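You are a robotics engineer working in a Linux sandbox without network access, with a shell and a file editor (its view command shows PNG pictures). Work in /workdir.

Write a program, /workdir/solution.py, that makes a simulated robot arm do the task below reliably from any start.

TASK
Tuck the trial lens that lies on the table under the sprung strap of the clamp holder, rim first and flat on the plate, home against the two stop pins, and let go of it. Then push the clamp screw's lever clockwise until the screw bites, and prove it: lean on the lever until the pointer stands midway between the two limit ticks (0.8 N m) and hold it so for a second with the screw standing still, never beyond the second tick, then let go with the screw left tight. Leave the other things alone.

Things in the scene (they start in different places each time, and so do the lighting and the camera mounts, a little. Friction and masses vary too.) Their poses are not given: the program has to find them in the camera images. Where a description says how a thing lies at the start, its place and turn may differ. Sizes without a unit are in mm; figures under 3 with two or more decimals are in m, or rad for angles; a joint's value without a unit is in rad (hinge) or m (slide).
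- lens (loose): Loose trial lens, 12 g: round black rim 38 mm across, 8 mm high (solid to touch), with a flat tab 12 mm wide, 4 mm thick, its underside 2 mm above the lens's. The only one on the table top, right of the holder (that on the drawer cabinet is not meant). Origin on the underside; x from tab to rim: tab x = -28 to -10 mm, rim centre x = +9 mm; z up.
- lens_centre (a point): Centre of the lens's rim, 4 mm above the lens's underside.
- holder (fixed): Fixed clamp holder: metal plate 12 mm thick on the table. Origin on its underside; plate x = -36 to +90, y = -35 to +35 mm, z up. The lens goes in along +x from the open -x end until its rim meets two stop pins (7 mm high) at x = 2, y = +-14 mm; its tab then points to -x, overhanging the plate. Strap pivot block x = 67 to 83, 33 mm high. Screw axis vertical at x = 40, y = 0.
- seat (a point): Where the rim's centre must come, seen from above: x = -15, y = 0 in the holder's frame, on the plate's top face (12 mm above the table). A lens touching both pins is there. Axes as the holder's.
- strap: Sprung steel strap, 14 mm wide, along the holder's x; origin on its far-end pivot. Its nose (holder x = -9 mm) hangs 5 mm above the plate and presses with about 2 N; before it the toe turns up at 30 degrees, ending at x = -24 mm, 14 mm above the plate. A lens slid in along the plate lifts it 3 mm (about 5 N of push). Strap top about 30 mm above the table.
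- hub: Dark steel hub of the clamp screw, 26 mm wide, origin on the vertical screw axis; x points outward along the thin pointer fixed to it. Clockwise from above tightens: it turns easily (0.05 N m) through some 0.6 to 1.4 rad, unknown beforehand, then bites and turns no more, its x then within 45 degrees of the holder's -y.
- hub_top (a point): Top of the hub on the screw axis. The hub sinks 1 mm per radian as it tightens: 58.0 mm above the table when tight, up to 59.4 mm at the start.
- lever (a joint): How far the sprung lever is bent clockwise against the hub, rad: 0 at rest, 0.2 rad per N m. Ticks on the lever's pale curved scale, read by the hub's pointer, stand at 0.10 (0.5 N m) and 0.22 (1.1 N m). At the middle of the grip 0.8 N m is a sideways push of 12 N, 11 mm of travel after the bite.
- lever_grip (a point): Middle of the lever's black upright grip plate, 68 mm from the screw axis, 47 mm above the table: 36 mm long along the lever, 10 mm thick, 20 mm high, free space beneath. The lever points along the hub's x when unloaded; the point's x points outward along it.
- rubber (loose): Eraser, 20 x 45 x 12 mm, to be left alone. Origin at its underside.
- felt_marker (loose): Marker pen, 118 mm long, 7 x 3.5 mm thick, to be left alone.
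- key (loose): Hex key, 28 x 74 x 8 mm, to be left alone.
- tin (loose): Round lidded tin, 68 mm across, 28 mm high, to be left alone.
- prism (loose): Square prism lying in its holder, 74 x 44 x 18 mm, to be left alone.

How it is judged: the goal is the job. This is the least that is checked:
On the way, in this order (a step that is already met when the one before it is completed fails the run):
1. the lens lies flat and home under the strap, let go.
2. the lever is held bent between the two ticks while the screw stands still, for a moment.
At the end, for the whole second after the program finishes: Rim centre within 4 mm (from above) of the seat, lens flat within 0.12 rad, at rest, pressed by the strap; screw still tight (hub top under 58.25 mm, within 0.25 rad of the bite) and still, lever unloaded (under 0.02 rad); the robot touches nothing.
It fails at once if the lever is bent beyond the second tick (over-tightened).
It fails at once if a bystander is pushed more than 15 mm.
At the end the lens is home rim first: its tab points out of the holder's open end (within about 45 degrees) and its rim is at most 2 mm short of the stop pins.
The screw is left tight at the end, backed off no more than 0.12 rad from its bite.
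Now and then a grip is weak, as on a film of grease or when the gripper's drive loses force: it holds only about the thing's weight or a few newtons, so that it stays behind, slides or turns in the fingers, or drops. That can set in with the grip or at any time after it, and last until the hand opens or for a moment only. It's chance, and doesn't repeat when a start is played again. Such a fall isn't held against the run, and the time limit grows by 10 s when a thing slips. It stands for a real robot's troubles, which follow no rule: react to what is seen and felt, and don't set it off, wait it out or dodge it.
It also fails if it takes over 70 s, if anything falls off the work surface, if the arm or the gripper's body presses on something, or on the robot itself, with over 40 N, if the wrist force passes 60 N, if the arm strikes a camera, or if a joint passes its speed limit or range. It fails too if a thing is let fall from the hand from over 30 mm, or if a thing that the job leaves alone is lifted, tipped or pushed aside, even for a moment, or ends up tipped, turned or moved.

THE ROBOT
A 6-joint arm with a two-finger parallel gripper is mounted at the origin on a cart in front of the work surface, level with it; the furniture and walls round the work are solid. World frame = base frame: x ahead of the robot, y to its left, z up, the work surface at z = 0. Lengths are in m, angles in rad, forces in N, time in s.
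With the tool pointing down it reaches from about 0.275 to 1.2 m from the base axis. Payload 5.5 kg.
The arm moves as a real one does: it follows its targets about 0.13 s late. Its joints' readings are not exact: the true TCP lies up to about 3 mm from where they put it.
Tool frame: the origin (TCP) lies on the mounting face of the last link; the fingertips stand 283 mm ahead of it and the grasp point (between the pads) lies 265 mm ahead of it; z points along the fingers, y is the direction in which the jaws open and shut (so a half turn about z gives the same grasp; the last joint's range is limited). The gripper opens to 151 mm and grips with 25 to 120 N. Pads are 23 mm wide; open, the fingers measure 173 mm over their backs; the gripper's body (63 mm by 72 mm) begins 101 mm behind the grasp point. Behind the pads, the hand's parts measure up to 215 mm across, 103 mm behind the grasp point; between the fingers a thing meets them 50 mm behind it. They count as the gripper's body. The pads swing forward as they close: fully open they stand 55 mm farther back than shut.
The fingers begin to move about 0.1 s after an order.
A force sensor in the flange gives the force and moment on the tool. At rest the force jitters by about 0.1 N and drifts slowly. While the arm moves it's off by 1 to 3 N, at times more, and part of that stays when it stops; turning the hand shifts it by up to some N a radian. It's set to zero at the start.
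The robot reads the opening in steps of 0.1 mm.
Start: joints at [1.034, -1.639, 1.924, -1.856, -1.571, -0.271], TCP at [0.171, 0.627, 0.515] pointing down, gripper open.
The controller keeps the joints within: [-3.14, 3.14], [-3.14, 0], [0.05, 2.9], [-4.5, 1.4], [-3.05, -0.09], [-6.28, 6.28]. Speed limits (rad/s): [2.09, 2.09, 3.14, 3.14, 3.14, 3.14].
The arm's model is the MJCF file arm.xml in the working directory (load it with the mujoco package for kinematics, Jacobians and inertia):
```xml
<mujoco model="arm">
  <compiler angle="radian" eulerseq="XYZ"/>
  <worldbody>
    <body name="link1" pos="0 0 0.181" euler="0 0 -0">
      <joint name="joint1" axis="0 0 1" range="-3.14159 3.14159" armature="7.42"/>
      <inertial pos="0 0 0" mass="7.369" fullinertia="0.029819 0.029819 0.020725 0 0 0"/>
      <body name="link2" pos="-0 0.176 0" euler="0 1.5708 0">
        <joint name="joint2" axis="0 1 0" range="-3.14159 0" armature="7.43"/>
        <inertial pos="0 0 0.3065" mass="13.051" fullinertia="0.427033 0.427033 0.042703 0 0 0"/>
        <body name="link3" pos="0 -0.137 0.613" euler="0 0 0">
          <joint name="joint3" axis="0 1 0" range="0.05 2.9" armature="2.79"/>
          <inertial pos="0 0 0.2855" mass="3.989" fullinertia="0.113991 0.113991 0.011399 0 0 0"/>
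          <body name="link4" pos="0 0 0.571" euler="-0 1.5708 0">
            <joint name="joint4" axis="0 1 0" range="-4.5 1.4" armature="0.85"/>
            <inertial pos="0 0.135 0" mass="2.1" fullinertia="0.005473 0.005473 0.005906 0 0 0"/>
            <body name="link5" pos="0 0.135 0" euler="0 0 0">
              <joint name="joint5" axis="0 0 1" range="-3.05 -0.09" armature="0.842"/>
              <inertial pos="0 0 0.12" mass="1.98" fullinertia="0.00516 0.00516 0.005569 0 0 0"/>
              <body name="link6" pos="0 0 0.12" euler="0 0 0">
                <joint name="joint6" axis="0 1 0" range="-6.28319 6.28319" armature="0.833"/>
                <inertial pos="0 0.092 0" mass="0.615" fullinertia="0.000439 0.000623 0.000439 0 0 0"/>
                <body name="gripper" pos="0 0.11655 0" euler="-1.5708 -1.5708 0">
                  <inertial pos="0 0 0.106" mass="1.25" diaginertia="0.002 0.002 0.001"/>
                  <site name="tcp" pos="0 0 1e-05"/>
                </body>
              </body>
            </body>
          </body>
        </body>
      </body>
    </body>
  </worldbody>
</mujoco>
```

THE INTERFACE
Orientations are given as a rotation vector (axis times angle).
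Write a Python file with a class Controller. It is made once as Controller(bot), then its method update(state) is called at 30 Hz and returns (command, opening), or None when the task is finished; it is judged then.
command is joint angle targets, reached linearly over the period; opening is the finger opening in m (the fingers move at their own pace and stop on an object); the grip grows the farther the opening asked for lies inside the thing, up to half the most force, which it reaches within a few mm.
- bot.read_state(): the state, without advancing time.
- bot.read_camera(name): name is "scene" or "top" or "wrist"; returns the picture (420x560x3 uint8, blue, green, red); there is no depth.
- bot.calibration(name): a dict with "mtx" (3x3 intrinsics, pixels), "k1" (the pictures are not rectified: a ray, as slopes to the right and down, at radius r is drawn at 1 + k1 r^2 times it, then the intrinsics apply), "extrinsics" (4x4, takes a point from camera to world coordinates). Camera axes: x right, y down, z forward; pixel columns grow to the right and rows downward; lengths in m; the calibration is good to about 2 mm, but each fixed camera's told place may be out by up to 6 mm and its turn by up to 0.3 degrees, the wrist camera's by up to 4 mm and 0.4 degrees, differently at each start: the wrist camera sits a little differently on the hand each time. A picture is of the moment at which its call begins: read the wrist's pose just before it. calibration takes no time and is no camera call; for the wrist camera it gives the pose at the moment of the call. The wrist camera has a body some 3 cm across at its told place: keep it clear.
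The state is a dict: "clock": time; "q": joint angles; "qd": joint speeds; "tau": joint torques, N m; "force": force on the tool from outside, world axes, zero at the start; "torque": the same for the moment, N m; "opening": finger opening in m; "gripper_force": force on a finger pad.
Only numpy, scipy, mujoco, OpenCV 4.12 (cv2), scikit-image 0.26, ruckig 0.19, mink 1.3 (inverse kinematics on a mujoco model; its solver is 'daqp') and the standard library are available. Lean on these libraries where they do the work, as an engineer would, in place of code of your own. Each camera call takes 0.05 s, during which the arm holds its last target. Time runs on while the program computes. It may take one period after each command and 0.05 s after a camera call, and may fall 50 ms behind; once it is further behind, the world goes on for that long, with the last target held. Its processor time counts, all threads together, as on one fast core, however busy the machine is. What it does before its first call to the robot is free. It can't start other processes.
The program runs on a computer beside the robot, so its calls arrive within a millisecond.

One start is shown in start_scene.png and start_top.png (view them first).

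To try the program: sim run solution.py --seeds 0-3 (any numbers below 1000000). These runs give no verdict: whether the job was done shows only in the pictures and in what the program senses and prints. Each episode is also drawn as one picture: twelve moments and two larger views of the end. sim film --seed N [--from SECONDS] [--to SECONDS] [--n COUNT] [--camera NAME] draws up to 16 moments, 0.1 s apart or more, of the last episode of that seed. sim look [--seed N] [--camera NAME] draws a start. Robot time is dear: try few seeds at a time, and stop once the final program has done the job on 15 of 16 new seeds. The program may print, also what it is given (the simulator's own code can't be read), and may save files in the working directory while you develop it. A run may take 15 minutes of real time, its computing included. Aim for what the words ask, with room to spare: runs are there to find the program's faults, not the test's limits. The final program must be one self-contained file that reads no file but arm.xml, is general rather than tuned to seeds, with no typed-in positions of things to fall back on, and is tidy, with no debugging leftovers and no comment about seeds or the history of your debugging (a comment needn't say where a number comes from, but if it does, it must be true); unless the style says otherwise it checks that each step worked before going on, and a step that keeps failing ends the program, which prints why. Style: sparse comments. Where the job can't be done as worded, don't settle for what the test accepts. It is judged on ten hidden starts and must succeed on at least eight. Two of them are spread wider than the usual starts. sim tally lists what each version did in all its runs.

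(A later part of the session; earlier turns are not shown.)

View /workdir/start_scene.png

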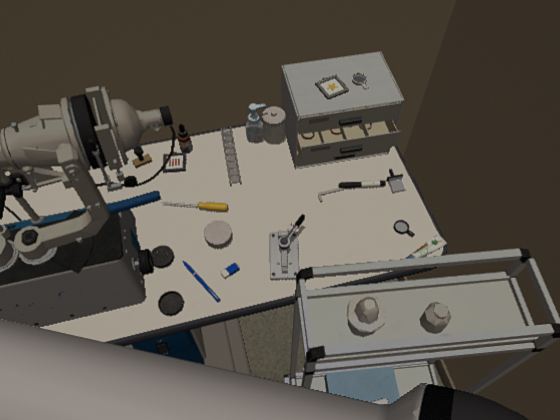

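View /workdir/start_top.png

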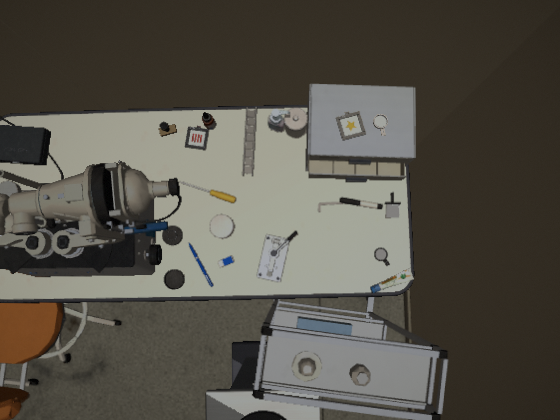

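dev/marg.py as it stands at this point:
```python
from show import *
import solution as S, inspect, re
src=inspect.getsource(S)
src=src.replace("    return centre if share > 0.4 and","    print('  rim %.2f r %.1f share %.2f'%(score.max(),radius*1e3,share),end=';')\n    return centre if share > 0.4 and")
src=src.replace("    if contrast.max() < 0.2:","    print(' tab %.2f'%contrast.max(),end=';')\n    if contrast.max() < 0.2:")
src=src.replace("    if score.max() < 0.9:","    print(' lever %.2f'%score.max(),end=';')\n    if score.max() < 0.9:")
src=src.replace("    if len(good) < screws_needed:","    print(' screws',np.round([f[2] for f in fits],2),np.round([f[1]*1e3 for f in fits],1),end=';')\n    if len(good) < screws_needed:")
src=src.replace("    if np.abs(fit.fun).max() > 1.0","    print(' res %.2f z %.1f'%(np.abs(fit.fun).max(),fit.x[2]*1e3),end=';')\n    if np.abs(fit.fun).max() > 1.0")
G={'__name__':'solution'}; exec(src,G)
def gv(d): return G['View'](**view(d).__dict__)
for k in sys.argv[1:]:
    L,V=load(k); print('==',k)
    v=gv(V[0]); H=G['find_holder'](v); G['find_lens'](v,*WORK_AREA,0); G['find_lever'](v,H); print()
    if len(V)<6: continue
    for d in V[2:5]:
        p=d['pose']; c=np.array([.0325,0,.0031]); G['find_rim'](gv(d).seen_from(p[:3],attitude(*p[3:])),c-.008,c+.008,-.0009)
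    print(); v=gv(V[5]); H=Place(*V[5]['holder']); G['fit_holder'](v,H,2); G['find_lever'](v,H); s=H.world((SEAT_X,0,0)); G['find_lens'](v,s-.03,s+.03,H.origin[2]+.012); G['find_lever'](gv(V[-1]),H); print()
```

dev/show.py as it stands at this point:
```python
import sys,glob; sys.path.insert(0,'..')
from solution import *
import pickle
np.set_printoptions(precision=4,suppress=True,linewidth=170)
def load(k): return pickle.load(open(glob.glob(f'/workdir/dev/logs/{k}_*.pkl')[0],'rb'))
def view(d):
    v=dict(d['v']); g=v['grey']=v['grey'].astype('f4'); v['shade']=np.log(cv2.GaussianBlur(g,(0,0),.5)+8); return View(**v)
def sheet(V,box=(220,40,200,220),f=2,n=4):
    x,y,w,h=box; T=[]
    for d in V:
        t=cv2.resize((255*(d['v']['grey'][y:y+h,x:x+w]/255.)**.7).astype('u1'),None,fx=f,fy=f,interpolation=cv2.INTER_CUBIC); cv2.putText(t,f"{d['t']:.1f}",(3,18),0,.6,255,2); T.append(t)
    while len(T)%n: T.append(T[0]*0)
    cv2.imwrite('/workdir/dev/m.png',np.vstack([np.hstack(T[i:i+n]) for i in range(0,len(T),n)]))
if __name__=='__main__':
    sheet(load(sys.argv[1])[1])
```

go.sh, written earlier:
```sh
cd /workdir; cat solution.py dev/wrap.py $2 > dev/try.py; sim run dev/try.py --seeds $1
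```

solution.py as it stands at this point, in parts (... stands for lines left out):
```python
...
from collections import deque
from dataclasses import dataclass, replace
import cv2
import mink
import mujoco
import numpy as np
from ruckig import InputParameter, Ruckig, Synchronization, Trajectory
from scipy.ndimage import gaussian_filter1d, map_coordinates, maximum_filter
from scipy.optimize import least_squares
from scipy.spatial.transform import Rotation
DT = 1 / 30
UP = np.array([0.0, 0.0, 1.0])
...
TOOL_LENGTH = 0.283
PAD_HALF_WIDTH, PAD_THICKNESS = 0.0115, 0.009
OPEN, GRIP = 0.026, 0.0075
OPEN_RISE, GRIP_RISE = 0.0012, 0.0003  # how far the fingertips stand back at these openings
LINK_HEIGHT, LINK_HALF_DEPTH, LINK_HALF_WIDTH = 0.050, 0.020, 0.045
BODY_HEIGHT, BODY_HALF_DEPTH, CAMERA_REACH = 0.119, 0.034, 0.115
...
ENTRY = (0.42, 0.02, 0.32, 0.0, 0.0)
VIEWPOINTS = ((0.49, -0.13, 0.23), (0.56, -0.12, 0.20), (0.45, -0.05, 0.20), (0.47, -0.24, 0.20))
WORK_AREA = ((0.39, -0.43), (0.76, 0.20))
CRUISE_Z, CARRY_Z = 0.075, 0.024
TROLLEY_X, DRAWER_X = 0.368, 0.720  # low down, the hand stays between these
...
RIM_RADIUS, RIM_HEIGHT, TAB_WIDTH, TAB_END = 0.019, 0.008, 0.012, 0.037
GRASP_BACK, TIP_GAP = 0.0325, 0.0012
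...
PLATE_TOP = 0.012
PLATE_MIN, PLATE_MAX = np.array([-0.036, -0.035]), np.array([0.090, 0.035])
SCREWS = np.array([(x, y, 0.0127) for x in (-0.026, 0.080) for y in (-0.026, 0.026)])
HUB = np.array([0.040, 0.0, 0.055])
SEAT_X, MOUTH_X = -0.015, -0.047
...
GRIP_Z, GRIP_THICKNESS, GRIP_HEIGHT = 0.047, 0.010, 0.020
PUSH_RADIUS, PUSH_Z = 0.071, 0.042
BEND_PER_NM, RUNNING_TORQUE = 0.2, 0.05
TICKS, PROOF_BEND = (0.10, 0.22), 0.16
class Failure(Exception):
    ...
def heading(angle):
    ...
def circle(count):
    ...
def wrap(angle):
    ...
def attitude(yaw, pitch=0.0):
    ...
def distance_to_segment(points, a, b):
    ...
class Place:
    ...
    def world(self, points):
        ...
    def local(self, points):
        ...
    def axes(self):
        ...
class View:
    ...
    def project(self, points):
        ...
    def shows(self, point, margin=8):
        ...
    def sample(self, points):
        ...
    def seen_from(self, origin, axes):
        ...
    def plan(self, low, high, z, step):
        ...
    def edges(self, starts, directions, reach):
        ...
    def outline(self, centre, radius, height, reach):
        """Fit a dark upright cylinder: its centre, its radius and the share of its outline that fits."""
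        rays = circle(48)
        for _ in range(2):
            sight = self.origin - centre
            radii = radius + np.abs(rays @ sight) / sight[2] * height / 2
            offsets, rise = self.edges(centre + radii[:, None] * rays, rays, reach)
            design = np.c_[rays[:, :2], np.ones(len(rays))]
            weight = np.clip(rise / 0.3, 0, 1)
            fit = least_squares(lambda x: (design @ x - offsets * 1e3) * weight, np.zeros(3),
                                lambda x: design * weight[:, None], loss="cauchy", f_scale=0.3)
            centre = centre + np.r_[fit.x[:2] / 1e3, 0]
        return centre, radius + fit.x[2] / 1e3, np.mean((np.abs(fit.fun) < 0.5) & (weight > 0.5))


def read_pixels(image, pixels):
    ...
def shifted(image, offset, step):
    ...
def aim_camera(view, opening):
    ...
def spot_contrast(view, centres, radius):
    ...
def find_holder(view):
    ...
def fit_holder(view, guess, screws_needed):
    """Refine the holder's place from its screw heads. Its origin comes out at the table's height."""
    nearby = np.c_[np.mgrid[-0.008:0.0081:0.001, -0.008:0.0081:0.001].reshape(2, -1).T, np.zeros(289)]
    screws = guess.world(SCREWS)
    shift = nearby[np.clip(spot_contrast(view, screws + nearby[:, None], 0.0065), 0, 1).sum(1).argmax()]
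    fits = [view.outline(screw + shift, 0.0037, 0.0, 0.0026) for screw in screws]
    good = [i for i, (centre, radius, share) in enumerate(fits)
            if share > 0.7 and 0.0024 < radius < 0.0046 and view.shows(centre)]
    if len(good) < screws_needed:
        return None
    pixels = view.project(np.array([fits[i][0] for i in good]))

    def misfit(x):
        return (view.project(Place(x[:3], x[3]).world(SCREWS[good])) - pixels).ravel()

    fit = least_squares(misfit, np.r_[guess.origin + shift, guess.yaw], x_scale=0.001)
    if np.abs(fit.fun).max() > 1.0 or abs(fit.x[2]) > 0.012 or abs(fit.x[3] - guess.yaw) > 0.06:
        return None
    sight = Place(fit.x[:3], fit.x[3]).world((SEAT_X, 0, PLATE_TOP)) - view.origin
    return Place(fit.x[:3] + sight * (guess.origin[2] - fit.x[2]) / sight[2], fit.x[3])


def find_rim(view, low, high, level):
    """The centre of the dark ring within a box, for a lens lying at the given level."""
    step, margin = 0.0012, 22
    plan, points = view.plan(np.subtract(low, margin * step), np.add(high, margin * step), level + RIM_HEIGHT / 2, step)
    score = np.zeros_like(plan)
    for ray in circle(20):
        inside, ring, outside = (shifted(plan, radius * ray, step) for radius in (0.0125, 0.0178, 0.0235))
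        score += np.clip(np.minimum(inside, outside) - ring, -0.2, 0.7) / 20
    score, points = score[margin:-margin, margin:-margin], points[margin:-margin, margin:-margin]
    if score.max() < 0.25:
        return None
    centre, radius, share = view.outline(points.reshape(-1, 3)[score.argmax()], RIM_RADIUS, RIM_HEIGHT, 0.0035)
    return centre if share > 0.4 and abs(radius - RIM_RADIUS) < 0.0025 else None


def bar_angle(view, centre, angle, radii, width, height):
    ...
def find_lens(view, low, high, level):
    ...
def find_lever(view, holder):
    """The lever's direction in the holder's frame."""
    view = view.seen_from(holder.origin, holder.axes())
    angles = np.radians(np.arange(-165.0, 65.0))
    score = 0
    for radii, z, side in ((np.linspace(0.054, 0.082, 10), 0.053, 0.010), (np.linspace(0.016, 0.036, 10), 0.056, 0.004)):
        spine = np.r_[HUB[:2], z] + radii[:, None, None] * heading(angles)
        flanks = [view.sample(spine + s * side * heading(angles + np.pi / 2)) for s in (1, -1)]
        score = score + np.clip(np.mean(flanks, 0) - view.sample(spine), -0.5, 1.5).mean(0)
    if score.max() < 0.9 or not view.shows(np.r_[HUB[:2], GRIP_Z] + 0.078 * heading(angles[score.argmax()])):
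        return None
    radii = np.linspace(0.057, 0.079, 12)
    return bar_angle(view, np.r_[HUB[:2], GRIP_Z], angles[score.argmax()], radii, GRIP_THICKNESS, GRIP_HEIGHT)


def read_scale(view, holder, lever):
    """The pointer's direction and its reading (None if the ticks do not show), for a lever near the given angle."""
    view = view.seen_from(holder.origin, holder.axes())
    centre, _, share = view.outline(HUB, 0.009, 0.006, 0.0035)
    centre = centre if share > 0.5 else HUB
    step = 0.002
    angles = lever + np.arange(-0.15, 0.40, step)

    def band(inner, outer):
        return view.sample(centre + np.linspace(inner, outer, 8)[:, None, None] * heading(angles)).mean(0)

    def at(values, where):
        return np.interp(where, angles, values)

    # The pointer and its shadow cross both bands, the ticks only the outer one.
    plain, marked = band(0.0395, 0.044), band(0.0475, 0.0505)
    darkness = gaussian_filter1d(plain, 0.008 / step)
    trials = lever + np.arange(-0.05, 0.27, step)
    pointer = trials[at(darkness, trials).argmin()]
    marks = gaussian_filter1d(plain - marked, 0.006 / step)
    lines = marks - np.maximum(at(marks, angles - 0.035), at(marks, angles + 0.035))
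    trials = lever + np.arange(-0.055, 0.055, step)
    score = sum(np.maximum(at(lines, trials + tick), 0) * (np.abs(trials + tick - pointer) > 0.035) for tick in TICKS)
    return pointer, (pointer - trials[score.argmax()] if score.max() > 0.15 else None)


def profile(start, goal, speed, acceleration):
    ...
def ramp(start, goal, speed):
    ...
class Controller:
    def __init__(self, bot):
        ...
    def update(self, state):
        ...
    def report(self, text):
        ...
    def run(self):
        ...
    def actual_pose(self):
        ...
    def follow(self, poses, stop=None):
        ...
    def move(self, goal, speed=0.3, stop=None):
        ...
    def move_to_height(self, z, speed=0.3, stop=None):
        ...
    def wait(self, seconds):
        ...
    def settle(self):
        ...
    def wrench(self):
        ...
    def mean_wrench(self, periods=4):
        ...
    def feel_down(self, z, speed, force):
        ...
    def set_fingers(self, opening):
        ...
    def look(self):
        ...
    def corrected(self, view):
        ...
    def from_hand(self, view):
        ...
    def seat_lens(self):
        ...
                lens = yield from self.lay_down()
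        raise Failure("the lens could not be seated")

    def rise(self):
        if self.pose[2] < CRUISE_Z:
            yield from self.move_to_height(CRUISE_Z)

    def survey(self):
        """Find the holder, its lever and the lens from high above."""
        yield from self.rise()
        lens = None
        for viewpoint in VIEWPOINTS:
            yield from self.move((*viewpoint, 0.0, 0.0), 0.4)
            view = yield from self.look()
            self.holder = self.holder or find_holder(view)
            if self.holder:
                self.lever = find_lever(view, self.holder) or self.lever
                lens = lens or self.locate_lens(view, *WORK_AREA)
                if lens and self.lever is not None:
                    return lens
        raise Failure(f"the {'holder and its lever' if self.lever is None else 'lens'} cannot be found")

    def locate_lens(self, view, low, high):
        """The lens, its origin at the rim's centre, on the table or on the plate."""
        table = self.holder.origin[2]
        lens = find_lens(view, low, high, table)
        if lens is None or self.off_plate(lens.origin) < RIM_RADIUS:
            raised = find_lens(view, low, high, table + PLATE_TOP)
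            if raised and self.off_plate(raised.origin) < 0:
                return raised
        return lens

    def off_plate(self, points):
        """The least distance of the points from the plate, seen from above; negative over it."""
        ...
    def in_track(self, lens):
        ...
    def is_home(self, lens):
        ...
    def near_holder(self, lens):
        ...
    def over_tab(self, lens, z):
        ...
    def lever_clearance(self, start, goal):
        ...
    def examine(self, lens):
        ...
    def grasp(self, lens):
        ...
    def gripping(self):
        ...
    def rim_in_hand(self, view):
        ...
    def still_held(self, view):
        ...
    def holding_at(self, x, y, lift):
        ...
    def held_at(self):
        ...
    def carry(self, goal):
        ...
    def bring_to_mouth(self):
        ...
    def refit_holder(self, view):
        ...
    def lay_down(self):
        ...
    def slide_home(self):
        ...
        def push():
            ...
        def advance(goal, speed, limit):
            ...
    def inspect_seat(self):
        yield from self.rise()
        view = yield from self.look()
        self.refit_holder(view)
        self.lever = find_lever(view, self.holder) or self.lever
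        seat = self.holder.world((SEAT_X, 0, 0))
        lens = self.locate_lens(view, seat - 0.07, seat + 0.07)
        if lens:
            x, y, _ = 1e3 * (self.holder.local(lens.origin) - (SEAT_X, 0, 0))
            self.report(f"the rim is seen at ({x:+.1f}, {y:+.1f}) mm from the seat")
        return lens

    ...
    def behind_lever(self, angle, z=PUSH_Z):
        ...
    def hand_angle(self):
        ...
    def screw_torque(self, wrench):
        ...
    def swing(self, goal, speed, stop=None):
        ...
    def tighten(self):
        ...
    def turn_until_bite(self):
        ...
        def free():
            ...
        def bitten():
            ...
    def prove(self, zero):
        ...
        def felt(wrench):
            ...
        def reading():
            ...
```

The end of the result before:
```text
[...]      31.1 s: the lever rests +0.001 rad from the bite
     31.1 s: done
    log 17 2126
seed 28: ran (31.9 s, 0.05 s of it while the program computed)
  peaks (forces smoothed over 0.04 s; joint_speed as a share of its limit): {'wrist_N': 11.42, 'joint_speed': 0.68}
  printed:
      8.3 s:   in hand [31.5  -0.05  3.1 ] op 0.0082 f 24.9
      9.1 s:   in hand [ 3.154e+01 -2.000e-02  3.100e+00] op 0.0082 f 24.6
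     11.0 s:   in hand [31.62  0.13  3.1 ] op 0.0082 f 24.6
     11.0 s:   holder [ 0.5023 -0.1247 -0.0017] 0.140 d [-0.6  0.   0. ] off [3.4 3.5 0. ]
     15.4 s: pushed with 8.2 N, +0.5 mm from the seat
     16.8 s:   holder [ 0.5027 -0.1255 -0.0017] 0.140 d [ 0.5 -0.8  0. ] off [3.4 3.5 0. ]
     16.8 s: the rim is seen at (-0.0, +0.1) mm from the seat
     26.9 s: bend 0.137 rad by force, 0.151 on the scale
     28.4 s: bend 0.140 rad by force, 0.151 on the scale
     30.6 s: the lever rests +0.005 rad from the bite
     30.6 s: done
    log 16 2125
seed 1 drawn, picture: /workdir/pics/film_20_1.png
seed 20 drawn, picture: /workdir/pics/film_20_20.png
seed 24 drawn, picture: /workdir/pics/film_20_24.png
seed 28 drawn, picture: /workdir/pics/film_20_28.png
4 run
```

```bash
cd /workdir/dev; python marg.py 14; python -c "
from show import *
L,V=load(14); sheet(V,(100,0,360,260),2,2)
for d in V:
  v=view(d); H=find_holder(v); print(H, H and find_lever(v,H))
"
```

View /workdir/dev/m.png

```text
== 14
 screws [0.33 0.29 0.96 0.94] [3.7 3.6 3.7 3.8]; screws [0.33 0.29 0.96 0.94] [3.7 3.6 3.7 3.8]; screws [0.33 0.31 0.96 0.94] [3.7 3.6 3.7 3.8];  rim 0.42 r 18.7 share 0.85; tab 0.65;None None
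None None
None None
Place(origin=array([ 0.6018, -0.0746,  0.    ]), yaw=np.float64(0.2363900527689634)) None
Traceback (most recent call last):
  File "/workdir/dev/marg.py", line 13, in <module>
    v=gv(V[0]); H=G['find_holder'](v); G['find_lens'](v,*WORK_AREA,0); G['find_lever'](v,H); print()
                                                                       ~~~~~~~~~~~~~~~^^^^^
  File "<string>", line 275, in find_lever
AttributeError: 'NoneType' object has no attribute 'origin'
```

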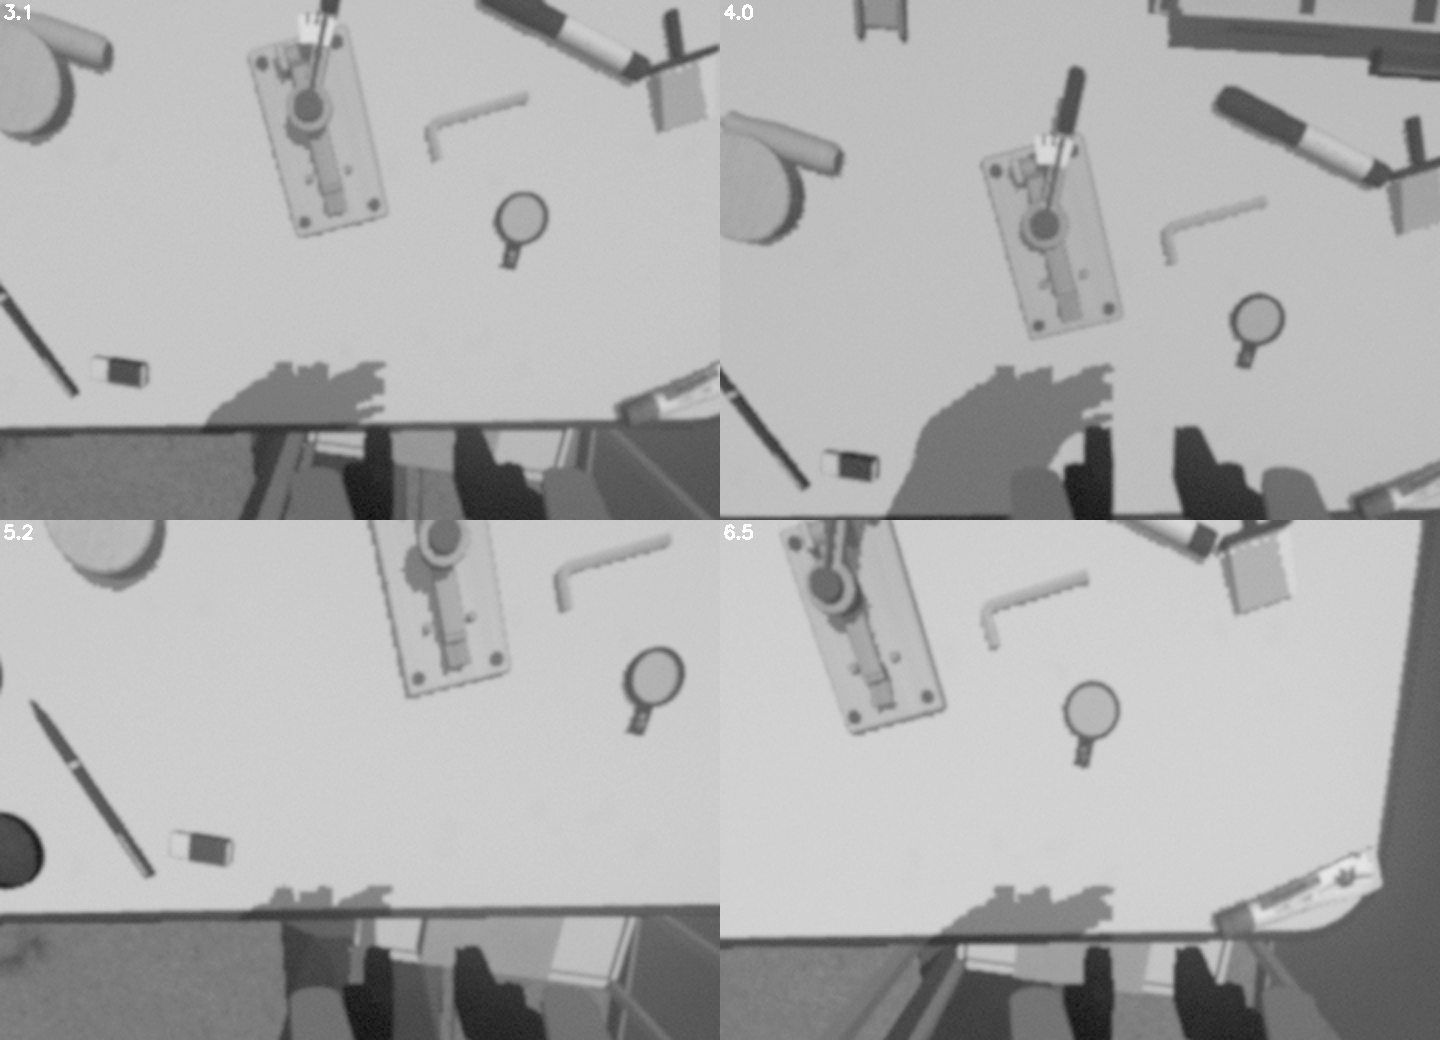

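```bash
cd /workdir/dev; cat > dbg.py <<'E'
from show import *
L,V=load(14); H=Place(np.array([.6018,-.0746,0]),.2364)
for d in V[:2]:
  v=view(d); s=H.world(SCREWS); print(spot_contrast(v,s,.0065),[spot_contrast(v,H.world(HUB),r) for r in (.012,.013,.014)])
  for x in s:
    c,r,sh=v.outline(x,.0037,0,.0026); print('  ',c-x,r,sh,np.median(v.edges(c+.0035*circle(48),circle(48),.0026)[1]), spot_contrast(v,c,.0065))
  print(fit_holder(v,H,3))
  step=.0012
  plan, points = v.plan(*WORK_AREA, SCREWS[0, 2], step); plan = cv2.GaussianBlur(plan, (0, 0), 1.0)
  spots = np.min([shifted(plan, 0.0065 * ray, step) for ray in circle(8)], 0) - plan
  peaks = (spots == maximum_filter(spots, 7)) & (spots > 0.15); o=np.argsort(-spots[peaks]); print(len(o)); print(np.c_[H.local(points[peaks][o])[:,:2],spots[peaks][o]][:14])
E
python dbg.py
```

```text
[0.3131 0.2929 0.4294 0.4365] [np.float32(0.26336098), np.float32(0.24576187), np.float32(0.17352009)]
   [0.0019 0.0003 0.    ] 0.0037393127363669074 0.2708333333333333 0.1465784 0.48471022
   [ 0.002  -0.0002  0.    ] 0.0035938945582114786 0.2916666666666667 0.14443278 0.44643307
   [0.0014 0.0001 0.    ] 0.003686094447188063 0.9583333333333334 0.17719644 0.5329318
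   [ 0.0013 -0.0001  0.    ] 0.003797682035793572 0.9583333333333334 0.16476798 0.4781351
None
15
[[ 0.0809  0.026   0.4427]
 [ 0.0808 -0.0258  0.4427]
 [-0.0243 -0.0265  0.4312]
 [-0.0241  0.0254  0.4247]
 [ 0.0215 -0.2671  0.2932]
 [-0.0759 -0.1177  0.2924]
 [ 0.0712  0.011   0.2569]
 [-0.0988  0.2433  0.2275]
 [-0.2133 -0.2833  0.2087]
 [ 0.1092  0.1278  0.1839]
 [ 0.0789 -0.0032  0.1806]
 [-0.0831  0.2469  0.1764]
 [-0.0875 -0.1149  0.1743]
 [ 0.0095  0.2728  0.1654]]
[0.233  0.1607 0.0846 0.2833] [np.float32(0.25305223), np.float32(0.25319433), np.float32(0.31910944)]
   [ 0.0025 -0.0003  0.    ] 0.0037196432936013146 0.10416666666666667 0.1415112 0.4502201
   [ 0.0025 -0.0008  0.    ] 0.0033844499503724998 0.4375 0.14901355 0.46743774
   [ 0.0012 -0.0022  0.    ] 0.001891515600200191 0.4166666666666667 0.1501992 0.28643036
   [ 0.0023 -0.0007  0.    ] 0.0036943351997880207 0.9583333333333334 0.16889232 0.49918985
None
16
[[ 0.0818  0.0245  0.4706]
 [-0.0241  0.0254  0.4489]
 [-0.0243 -0.0265  0.4096]
 [ 0.0814 -0.0285  0.3342]
 [-0.075  -0.1192  0.2478]
 [-0.2124 -0.2848  0.2271]
 [ 0.0223 -0.2685  0.2231]
 [-0.0979  0.2419  0.2151]
 [-0.0848  0.2449  0.2044]
 [ 0.1101  0.1263  0.1993]
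 [-0.071  -0.1386  0.1964]
 [-0.0509 -0.1114  0.1729]
 [ 0.076  -0.0049  0.1562]
 [-0.0293  0.2599  0.1529]]
```

```bash
cd /workdir; python - <<'E'
s=open('solution.py').read()
def rep(a,b):
    global s
    assert s.count(a)==1,a
    s=s.replace(a,b)
rep("weight = np.clip(rise / 0.3, 0, 1)","weight = np.clip(rise / max(np.median(rise), 0.07), 0, 1)")
rep("(spots > 0.15)","(spots > 0.1)")
rep("if score.max() < 0.25:","if score.max() < 0.2:")
rep("if score.max() < 0.9 or","if score.max() < 0.7 or")
rep("if score.max() > 0.15 else","if score.max() > 0.1 else")
open('solution.py','w').write(s)
E
cd dev; cat > marg2.py <<'E'
from show import *
import solution as S, inspect
src=inspect.getsource(S)
src=src.replace("    if score.max() < 0.2:","    b=points.reshape(-1,3)[score.argmax()]; print(' ring %.2f/%.2f'%(score.max(),np.max(score[np.linalg.norm(points-b,axis=-1)>.045],initial=0)),end='')\n    if score.max() < 0.2:")
src=src.replace("    if score.max() < 0.7 or","    print(' lever %.2f/%.2f'%(score.max(),score[abs(angles-angles[score.argmax()])>.3].max()),end='')\n    if score.max() < 0.7 or")
src=src.replace("    if len(good) < screws_needed:","    print(' screws',np.round([f[2] for f in fits],1),np.round(spot_contrast(view,np.array([f[0] for f in fits]),.0065),2),end='')\n    if len(good) < screws_needed:")
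G={'__name__':'solution'}; exec(src,G)
def gv(d): return G['View'](**view(d).__dict__)
for k in sys.argv[1:]:
    L,V=load(k)
    for d in V:
        if d['pose'][2]>.15:
            v=gv(d); print(k,end=''); H=G['find_holder'](v); l=G['find_lens'](v,*WORK_AREA,0); a=H and G['find_lever'](v,H); print(' ->',H and round(H.yaw,2),l and round(l.yaw,2),a and round(a,2))
E
python marg2.py $(seq 1 17)
```

```text
1 screws [0.7 0.9 0.9 0.4] [ 0.65  0.7   0.76 -0.1 ] screws [0.8 0.8 0.9 0.3] [ 0.64  0.7   0.76 -0.1 ] ring 0.47/0.28 lever 2.06/0.23 -> -0.22 -0.45 0.13
2 screws [0.9 0.9 1.  0. ] [ 0.66  0.75  0.76 -0.01] ring 0.57/0.31 lever 2.06/0.29 -> -0.05 0.04 0.11
3 screws [0.9 1.  0.7 1. ] [ 0.72  0.79 -0.15  0.84] ring 0.66/0.30 lever 2.02/0.19 -> -0.22 -0.21 -0.71
4 screws [0.8 0.9 0.4 1. ] [ 0.58  0.62 -0.66  0.7 ] ring 0.51/0.25 lever 1.78/0.09 -> 0.0 0.64 -0.6
5 screws [0.9 0.9 0.6 1. ] [0.57 0.71 0.37 0.84] ring 0.69/0.18 lever 1.94/0.22 -> -0.22 0.28 -0.96
6 screws [0.9 1.  1.  0.9] [0.68 0.59 0.76 0.59] ring 0.62/0.29 lever 1.04/0.21 -> 0.03 -0.09 None
7 screws [0.9 1.  0.7 1. ] [ 0.72  0.79 -0.15  0.84] ring 0.66/0.30 lever 2.02/0.19 -> -0.22 -0.21 -0.71
8 screws [0.9 0.9 1.  0. ] [ 0.66  0.75  0.76 -0.01] ring 0.57/0.31 lever 2.06/0.29 -> -0.05 0.04 0.11
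9 screws [0.8 0.9 0.4 1. ] [ 0.58  0.62 -0.66  0.7 ] ring 0.51/0.25 lever 1.78/0.09 -> 0.0 0.64 -0.6
10 screws [0.9 1.  0.  0.7] [ 0.51  0.47 -0.    0.43] screws [0.7 0.  1.  0.9] [ 0.43 -0.    0.47  0.51] screws [1.  0.9 0.  0. ] [ 0.47  0.51 -0.01 -0.  ] ring 0.48/0.14 -> None -0.21 None
10 screws [1.  0.9 0.  0.5] [ 0.54  0.46 -0.05  0.19] screws [0.5 0.  0.9 1. ] [ 0.19 -0.05  0.46  0.54] screws [0.  0.  1.  0.9] [-0.01  0.    0.54  0.46] ring 0.54/0.13 -> None -0.21 None
10 screws [1.  0.9 0.8 1. ] [0.51 0.51 0.14 0.59] ring 0.37/0.22 lever 0.99/0.16 -> 0.24 -0.21 None
10 screws [0.8 0.9 0.  0.7] [ 0.53  0.47 -0.02  0.41] screws [0.7 0.  0.9 0.8] [ 0.41 -0.02  0.47  0.53] screws [0.  0.  0.8 0.9] [-0.01 -0.    0.53  0.47] ring 0.37/0.14 -> None 0.11 None
10 screws [1.  1.  0.  0.6] [ 0.53  0.46 -0.    0.46] screws [0.6 0.  1.  1. ] [ 0.46 -0.    0.46  0.53] screws [0. 0. 1. 1.] [-0.    0.    0.53  0.46] ring 0.47/0.14 -> None -0.21 None
11 screws [1.  0.9 1.  1. ] [0.7  0.76 0.74 0.84] ring 0.64/0.33 lever 1.97/0.29 -> 0.19 -0.22 None
11 screws [1.  0.9 0.9 1. ] [0.7  0.74 0.78 0.8 ] ring 0.63/0.33 lever 1.98/0.30 -> 0.19 0.33 None
12 screws [1.  0.9 0.9 1. ] [0.77 0.73 0.27 0.8 ] ring 0.65/0.19 lever 2.24/0.22 -> 0.12 -0.57 None
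12 screws [1.  0.9 0.9 0.9] [0.8  0.72 0.23 0.81] ring 0.59/0.18 lever 2.21/0.44 -> 0.12 0.22 None
12 screws [1.  0.8 1.  1. ] [0.74 0.76 0.2  0.81] ring 0.65/0.20 lever 2.20/0.22 -> 0.12 -0.58 None
13 screws [1.  1.  0.5 0. ] [ 0.72  0.78  0.44 -0.05] screws [0.  0.5 1.  1. ] [-0.05  0.44  0.78  0.72] screws [0. 0. 1. 1.] [-0.   -0.    0.72  0.78] ring 0.55/0.32 -> None -0.33 None
13 screws [1.  1.  0.5 0. ] [ 0.72  0.7   0.22 -0.02] screws [0.  0.5 1.  1. ] [-0.02  0.22  0.7   0.72] screws [0. 0. 1. 1.] [-0.   -0.18  0.72  0.7 ] ring 0.61/0.33 -> None -0.33 None
13 screws [1.  1.  0.9 0.9] [0.84 0.77 0.86 0.09] ring 0.41/0.31 lever 1.99/0.26 -> -0.11 -0.32 None
13 screws [1.  1.  0.7 0. ] [ 0.7   0.74  0.43 -0.01] screws [0.  0.7 1.  1. ] [-0.01  0.43  0.74  0.7 ] screws [1. 1. 0. 0.] [ 0.74  0.7  -0.01 -0.1 ] ring 0.65/0.34 -> None 0.02 None
13 screws [1.  1.  0.5 0. ] [ 0.71  0.76  0.43 -0.01] screws [0.  0.5 1.  1. ] [-0.01  0.43  0.76  0.71] screws [0. 0. 1. 1.] [-0.01 -0.    0.71  0.76] ring 0.56/0.34 -> None -0.3 None
14 screws [0.9 0.9 1.  0.9] [0.49 0.45 0.53 0.48] ring 0.42/0.26 lever 1.41/0.16 -> 0.24 -0.2 None
14 screws [0.9 0.9 0.7 1. ] [0.45 0.47 0.29 0.5 ] ring 0.46/0.22 lever 1.37/0.19 -> 0.24 -0.21 -0.47
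14 screws [1.  1.  0.  0.2] [ 0.52  0.47 -0.28 -0.25] screws [1. 1. 0. 0.] [ 0.47  0.52 -0.   -0.  ] screws [0. 0. 1. 1.] [-0.   -0.    0.52  0.47] ring 0.55/0.13 -> None -0.21 None
14 screws [1.  1.  0.6 1. ] [0.55 0.57 0.11 0.61] ring 0.35/0.23 lever 0.55/0.14 -> 0.24 -0.2 None
15 screws [1.  0.8 1.  0.9] [0.62 0.52 0.7  0.55] ring 0.59/0.35 lever 1.85/0.31 -> 0.03 -0.1 None
15 screws [0.8 0.9 1.  0.9] [0.6  0.54 0.69 0.49] ring 0.61/0.33 lever 1.86/0.47 -> 0.02 -0.11 -0.11
16 screws [1.  0.8 0.9 1. ] [0.72 0.7  0.76 0.79] ring 0.61/0.26 lever 1.93/0.22 -> 0.14 -0.57 -0.26
17 screws [0.8 0.8 0.4 1. ] [ 0.68  0.69 -0.05  0.69] ring 0.57/0.24 lever 1.91/0.22 -> 0.14 -0.14 -0.69
```

```bash
cd /workdir/dev; cat > dbg.py <<'E'
from show import *
def sc(v,mode):
    step=.0012; plan,points=v.plan(np.subtract(WORK_AREA[0],22*step),np.add(WORK_AREA[1],22*step),.004,step); T=[]
    for ray in circle(20):
        i,r,o=(shifted(plan,radius*ray,step) for radius in (.0125,.0178,.0235))
        if mode: r=np.minimum(shifted(plan,.0171*ray,step),shifted(plan,.0183*ray,step))
        T.append(np.minimum(i,o)-r)
    T=np.array(T)
    s=np.clip(T,-.2,.7).mean(0) if mode<2 else np.clip(T,-.2,.45).mean(0)
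    s,p=s[22:-22,22:-22],points[22:-22,22:-22]; b=p.reshape(-1,3)[s.argmax()]; far=np.linalg.norm(p-b,axis=-1)>.045
    return s.max(),s[far].max(),p[far][s[far].argmax()]
for k in (1,2,3,4,10,11,13,14,15):
  for d in load(k)[1]:
    if d['pose'][2]>.15:
      v=view(d); r=[sc(v,m) for m in range(3)]; print(k,np.round([x[:2] for x in r],2).ravel(),r[0][2][:2],np.round(v.outline(r[0][2],.019,.008,.0035)[1:],3))
E
python dbg.py
```

```text
1 [0.47 0.28 0.53 0.3  0.42 0.2 ] [ 0.6768 -0.3232] [0.019 0.083]
2 [0.57 0.31 0.62 0.35 0.45 0.24] [ 0.6456 -0.364 ] [0.019 0.229]
3 [0.66 0.3  0.68 0.31 0.45 0.21] [ 0.6324 -0.376 ] [0.018 0.25 ]
4 [0.51 0.25 0.57 0.28 0.43 0.21] [ 0.6432 -0.3964] [0.02  0.208]
10 [0.48 0.14 0.5  0.14 0.42 0.11] [0.444  0.1616] [0.019 0.083]
10 [0.54 0.13 0.55 0.14 0.42 0.1 ] [0.5436 0.1784] [0.02  0.125]
10 [0.37 0.22 0.4  0.24 0.4  0.17] [ 0.6996 -0.3244] [0.021 0.208]
10 [0.37 0.14 0.41 0.14 0.4  0.12] [0.444  0.1568] [0.019 0.125]
10 [0.47 0.14 0.5  0.14 0.42 0.11] [0.5424 0.1736] [0.019 0.125]
11 [0.64 0.33 0.66 0.35 0.45 0.24] [ 0.6552 -0.3664] [0.02  0.229]
11 [0.63 0.33 0.66 0.35 0.45 0.24] [ 0.6576 -0.3664] [0.02  0.208]
13 [0.55 0.32 0.61 0.33 0.45 0.24] [ 0.6624 -0.3556] [0.02  0.167]
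13 [0.61 0.33 0.65 0.35 0.45 0.25] [ 0.6624 -0.3556] [0.02  0.312]
13 [0.41 0.31 0.49 0.33 0.43 0.22] [ 0.6612 -0.3556] [0.02  0.229]
13 [0.65 0.34 0.67 0.34 0.45 0.23] [ 0.6588 -0.3568] [0.02  0.271]
13 [0.56 0.34 0.61 0.34 0.45 0.23] [ 0.6588 -0.3568] [0.02  0.229]
14 [0.42 0.26 0.45 0.28 0.41 0.22] [ 0.7008 -0.3244] [0.02  0.188]
14 [0.46 0.22 0.49 0.24 0.42 0.19] [ 0.6996 -0.3244] [0.019 0.229]
14 [0.55 0.13 0.56 0.13 0.43 0.1 ] [0.5436 0.1784] [0.019 0.083]
14 [0.35 0.23 0.39 0.24 0.39 0.19] [ 0.6912 -0.2956] [0.018 0.188]
15 [0.59 0.35 0.61 0.36 0.44 0.24] [ 0.6816 -0.3736] [0.02  0.229]
15 [0.61 0.33 0.63 0.34 0.45 0.23] [ 0.6816 -0.3748] [0.019 0.167]
```

```bash
cd /workdir; python - <<'E'
s=open('solution.py').read()
def rep(a,b):
    global s
    assert s.count(a)==1,a
    s=s.replace(a,b)
def between(a,b,new):
    global s
    i=s.index(a); j=s.index(b,i) if b else len(s); s=s[:i]+new+s[j:]
between("        inside, ring, outside =","    score, points =",'''        inside, inner, outer, outside = (shifted(plan, r * ray, step) for r in (0.0125, 0.0171, 0.0183, 0.0235))
        score += np.clip(np.minimum(inside, outside) - np.minimum(inner, outer), -0.2, 0.45) / 20
''')
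between("    def survey(self):","    def locate_lens",'''    def survey(self):
        """Find the holder, its lever and the lens from high above."""
        yield from self.rise()
        for viewpoint in VIEWPOINTS:
            yield from self.move((*viewpoint, 0.0, 0.0), 0.4)
            view = yield from self.look()
            self.holder = self.holder or find_holder(view)
            lens = self.holder and self.locate_lens(view, *WORK_AREA)
            if lens:
                break
        else:
            raise Failure(f"the {'lens' if self.holder else 'holder'} cannot be found")
        if self.lever is None:
            self.lever = find_lever(view, self.holder)
        if self.lever is None:
            yield from self.move((*self.holder.world((-0.03, 0, 0.16)), 0.0, 0.0), 0.4)
            self.lever = find_lever((yield from self.look()), self.holder)
        if self.lever is None:
            raise Failure("the lever cannot be found")
        return lens

''')
rep('''        self.lever = find_lever(view, self.holder) or self.lever
        seat''','''        lever = find_lever(view, self.holder)
        self.lever = self.lever if lever is None else lever
        seat''')
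open('solution.py','w').write(s)
E
cd dev; cat > all.py <<'E'
from show import *
for k in map(int,sys.argv[1:]):
    L,V=load(k); out=[]
    for d in V:
        v=view(d); p=d['pose']
        if p[2]>.15: l=find_lens(v,*WORK_AREA,0); out.append('S'+('ok' if l else 'NONE'))
        elif .0077<d['op']<.011:
            c=np.array([.0325,0,.0031]); r=find_rim(v.seen_from(p[:3],attitude(*p[3:])),c-.008,c+.008,-.0009); out.append('H%.1f'%(r[0]*1e3) if r is not None else 'HNONE')
        elif d['op']>.02 and d['holder']:
            H=Place(*d['holder'])
            if abs(H.local(p[:3])[1])<.01:
                h=fit_holder(v,H,2); s=h.world((SEAT_X,0,0)); l=find_lens(v,s-.07,s+.07,h.origin[2]+.012); out.append('I'+str(l and (1e3*(h.local(l.origin)-(SEAT_X,0,0))[:2]).round(1))+'L%.2f'%find_lever(v,h))
            else:
                c=p[:3]+GRASP_BACK*heading(p[3]); l=find_lens(v,c-.025,c+.025,0); out.append('E'+('%.2f'%(l.yaw-p[3]) if l else 'NONE'))
    print(k,*out)
E
python all.py $(seq 1 17); cd ..; bash dev/go.sh 1,5
```

```text
1 Sok E-0.01 H32.2 H32.3 H32.6 I[-0.  -0.3]L0.11
2 Sok E0.01 H31.8 H32.1 H32.2
3 Sok E0.00 H31.9 H31.9 H32.0
4 Sok E0.01 H32.7 H33.0 H32.6
5 Sok E0.00 H32.9 H33.1 H33.3 I[-0.  -0.2]L-0.96
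seed 1: ran (33.28 s)
  peaks (forces smoothed over 0.04 s; joint_speed as a share of its limit): {'wrist_N': 13.2, 'joint_speed': 0.68}
  printed:
      9.2 s:   in hand [32.15  0.25  3.1 ] op 0.0082 f 24.7
     10.0 s:   in hand [32.4  0.3  3.1] op 0.0082 f 24.4
     11.7 s:   in hand [32.47  0.29  3.1 ] op 0.0082 f 24.4
     11.7 s:   holder [ 0.6053 -0.0783 -0.0015] 0.235 d [1.9 0.5 0. ] off [ 4.2 -0.7  0. ]
     16.1 s: pushed with 8.2 N, +0.5 mm from the seat
     17.5 s:   holder [ 0.6053 -0.0791 -0.0015] 0.238 d [-0.1 -0.8  0. ] off [ 4.2 -0.7  0. ]
     17.5 s: the rim is seen at (+0.5, +0.2) mm from the seat
     27.4 s: bend 0.131 rad by force, 0.121 on the scale
     28.4 s: bend 0.118 rad by force, 0.151 on the scale
     29.8 s: bend 0.118 rad by force, 0.151 on the scale
     31.9 s: the lever rests +0.007 rad from the bite
     31.9 s: done
    log 18 2334
seed 5: ran (33.75 s)
  peaks (forces smoothed over 0.04 s; joint_speed as a share of its limit): {'wrist_N': 11.8, 'joint_speed': 0.68}
  printed:
      9.2 s:   in hand [32.21  0.13  3.1 ] op 0.0082 f 24.8
     10.0 s:   in hand [32.5   0.17  3.1 ] op 0.0082 f 24.5
     11.8 s:   in hand [3.249e+01 3.000e-02 3.100e+00] op 0.0082 f 24.5
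     11.8 s:   holder [ 0.5975 -0.0583 -0.0014] -0.107 d [1.  0.3 0. ] off [0.6 3.9 0. ]
     16.2 s: pushed with 8.5 N, +0.6 mm from the seat
     17.7 s:   holder [ 0.5978 -0.0592 -0.0014] -0.110 d [ 0.3 -0.9  0. ] off [0.6 3.9 0. ]
     17.7 s: the rim is seen at (-0.1, +0.2) mm from the seat
     27.9 s: bend 0.122 rad by force, 0.137 on the scale
     28.8 s: bend 0.137 rad by force, 0.157 on the scale
     30.2 s: bend 0.139 rad by force, 0.157 on the scale
     32.4 s: the lever rests +0.004 rad from the bite
     32.4 s: done
    log 19 2335
seed 1 drawn, picture: /workdir/pics/film_22_1.png
seed 5 drawn, picture: /workdir/pics/film_22_5.png
2 run
Traceback (most recent call last):
  File "/workdir/dev/all.py", line 12, in <module>
    h=fit_holder(v,H,2); s=h.world((SEAT_X,0,0)); l=find_lens(v,s-.07,s+.07,h.origin[2]+.012); out.append('I'+str(l and (1e3*(h.local(l.origin)-(SEAT_X,0,0))[:2]).round(1))+'L%.2f'%find_lever(v,h))
                                                                                                                                                                             ~~~~~~~^~~~~~~~~~~~~~~~
TypeError: must be real number, not NoneType
```

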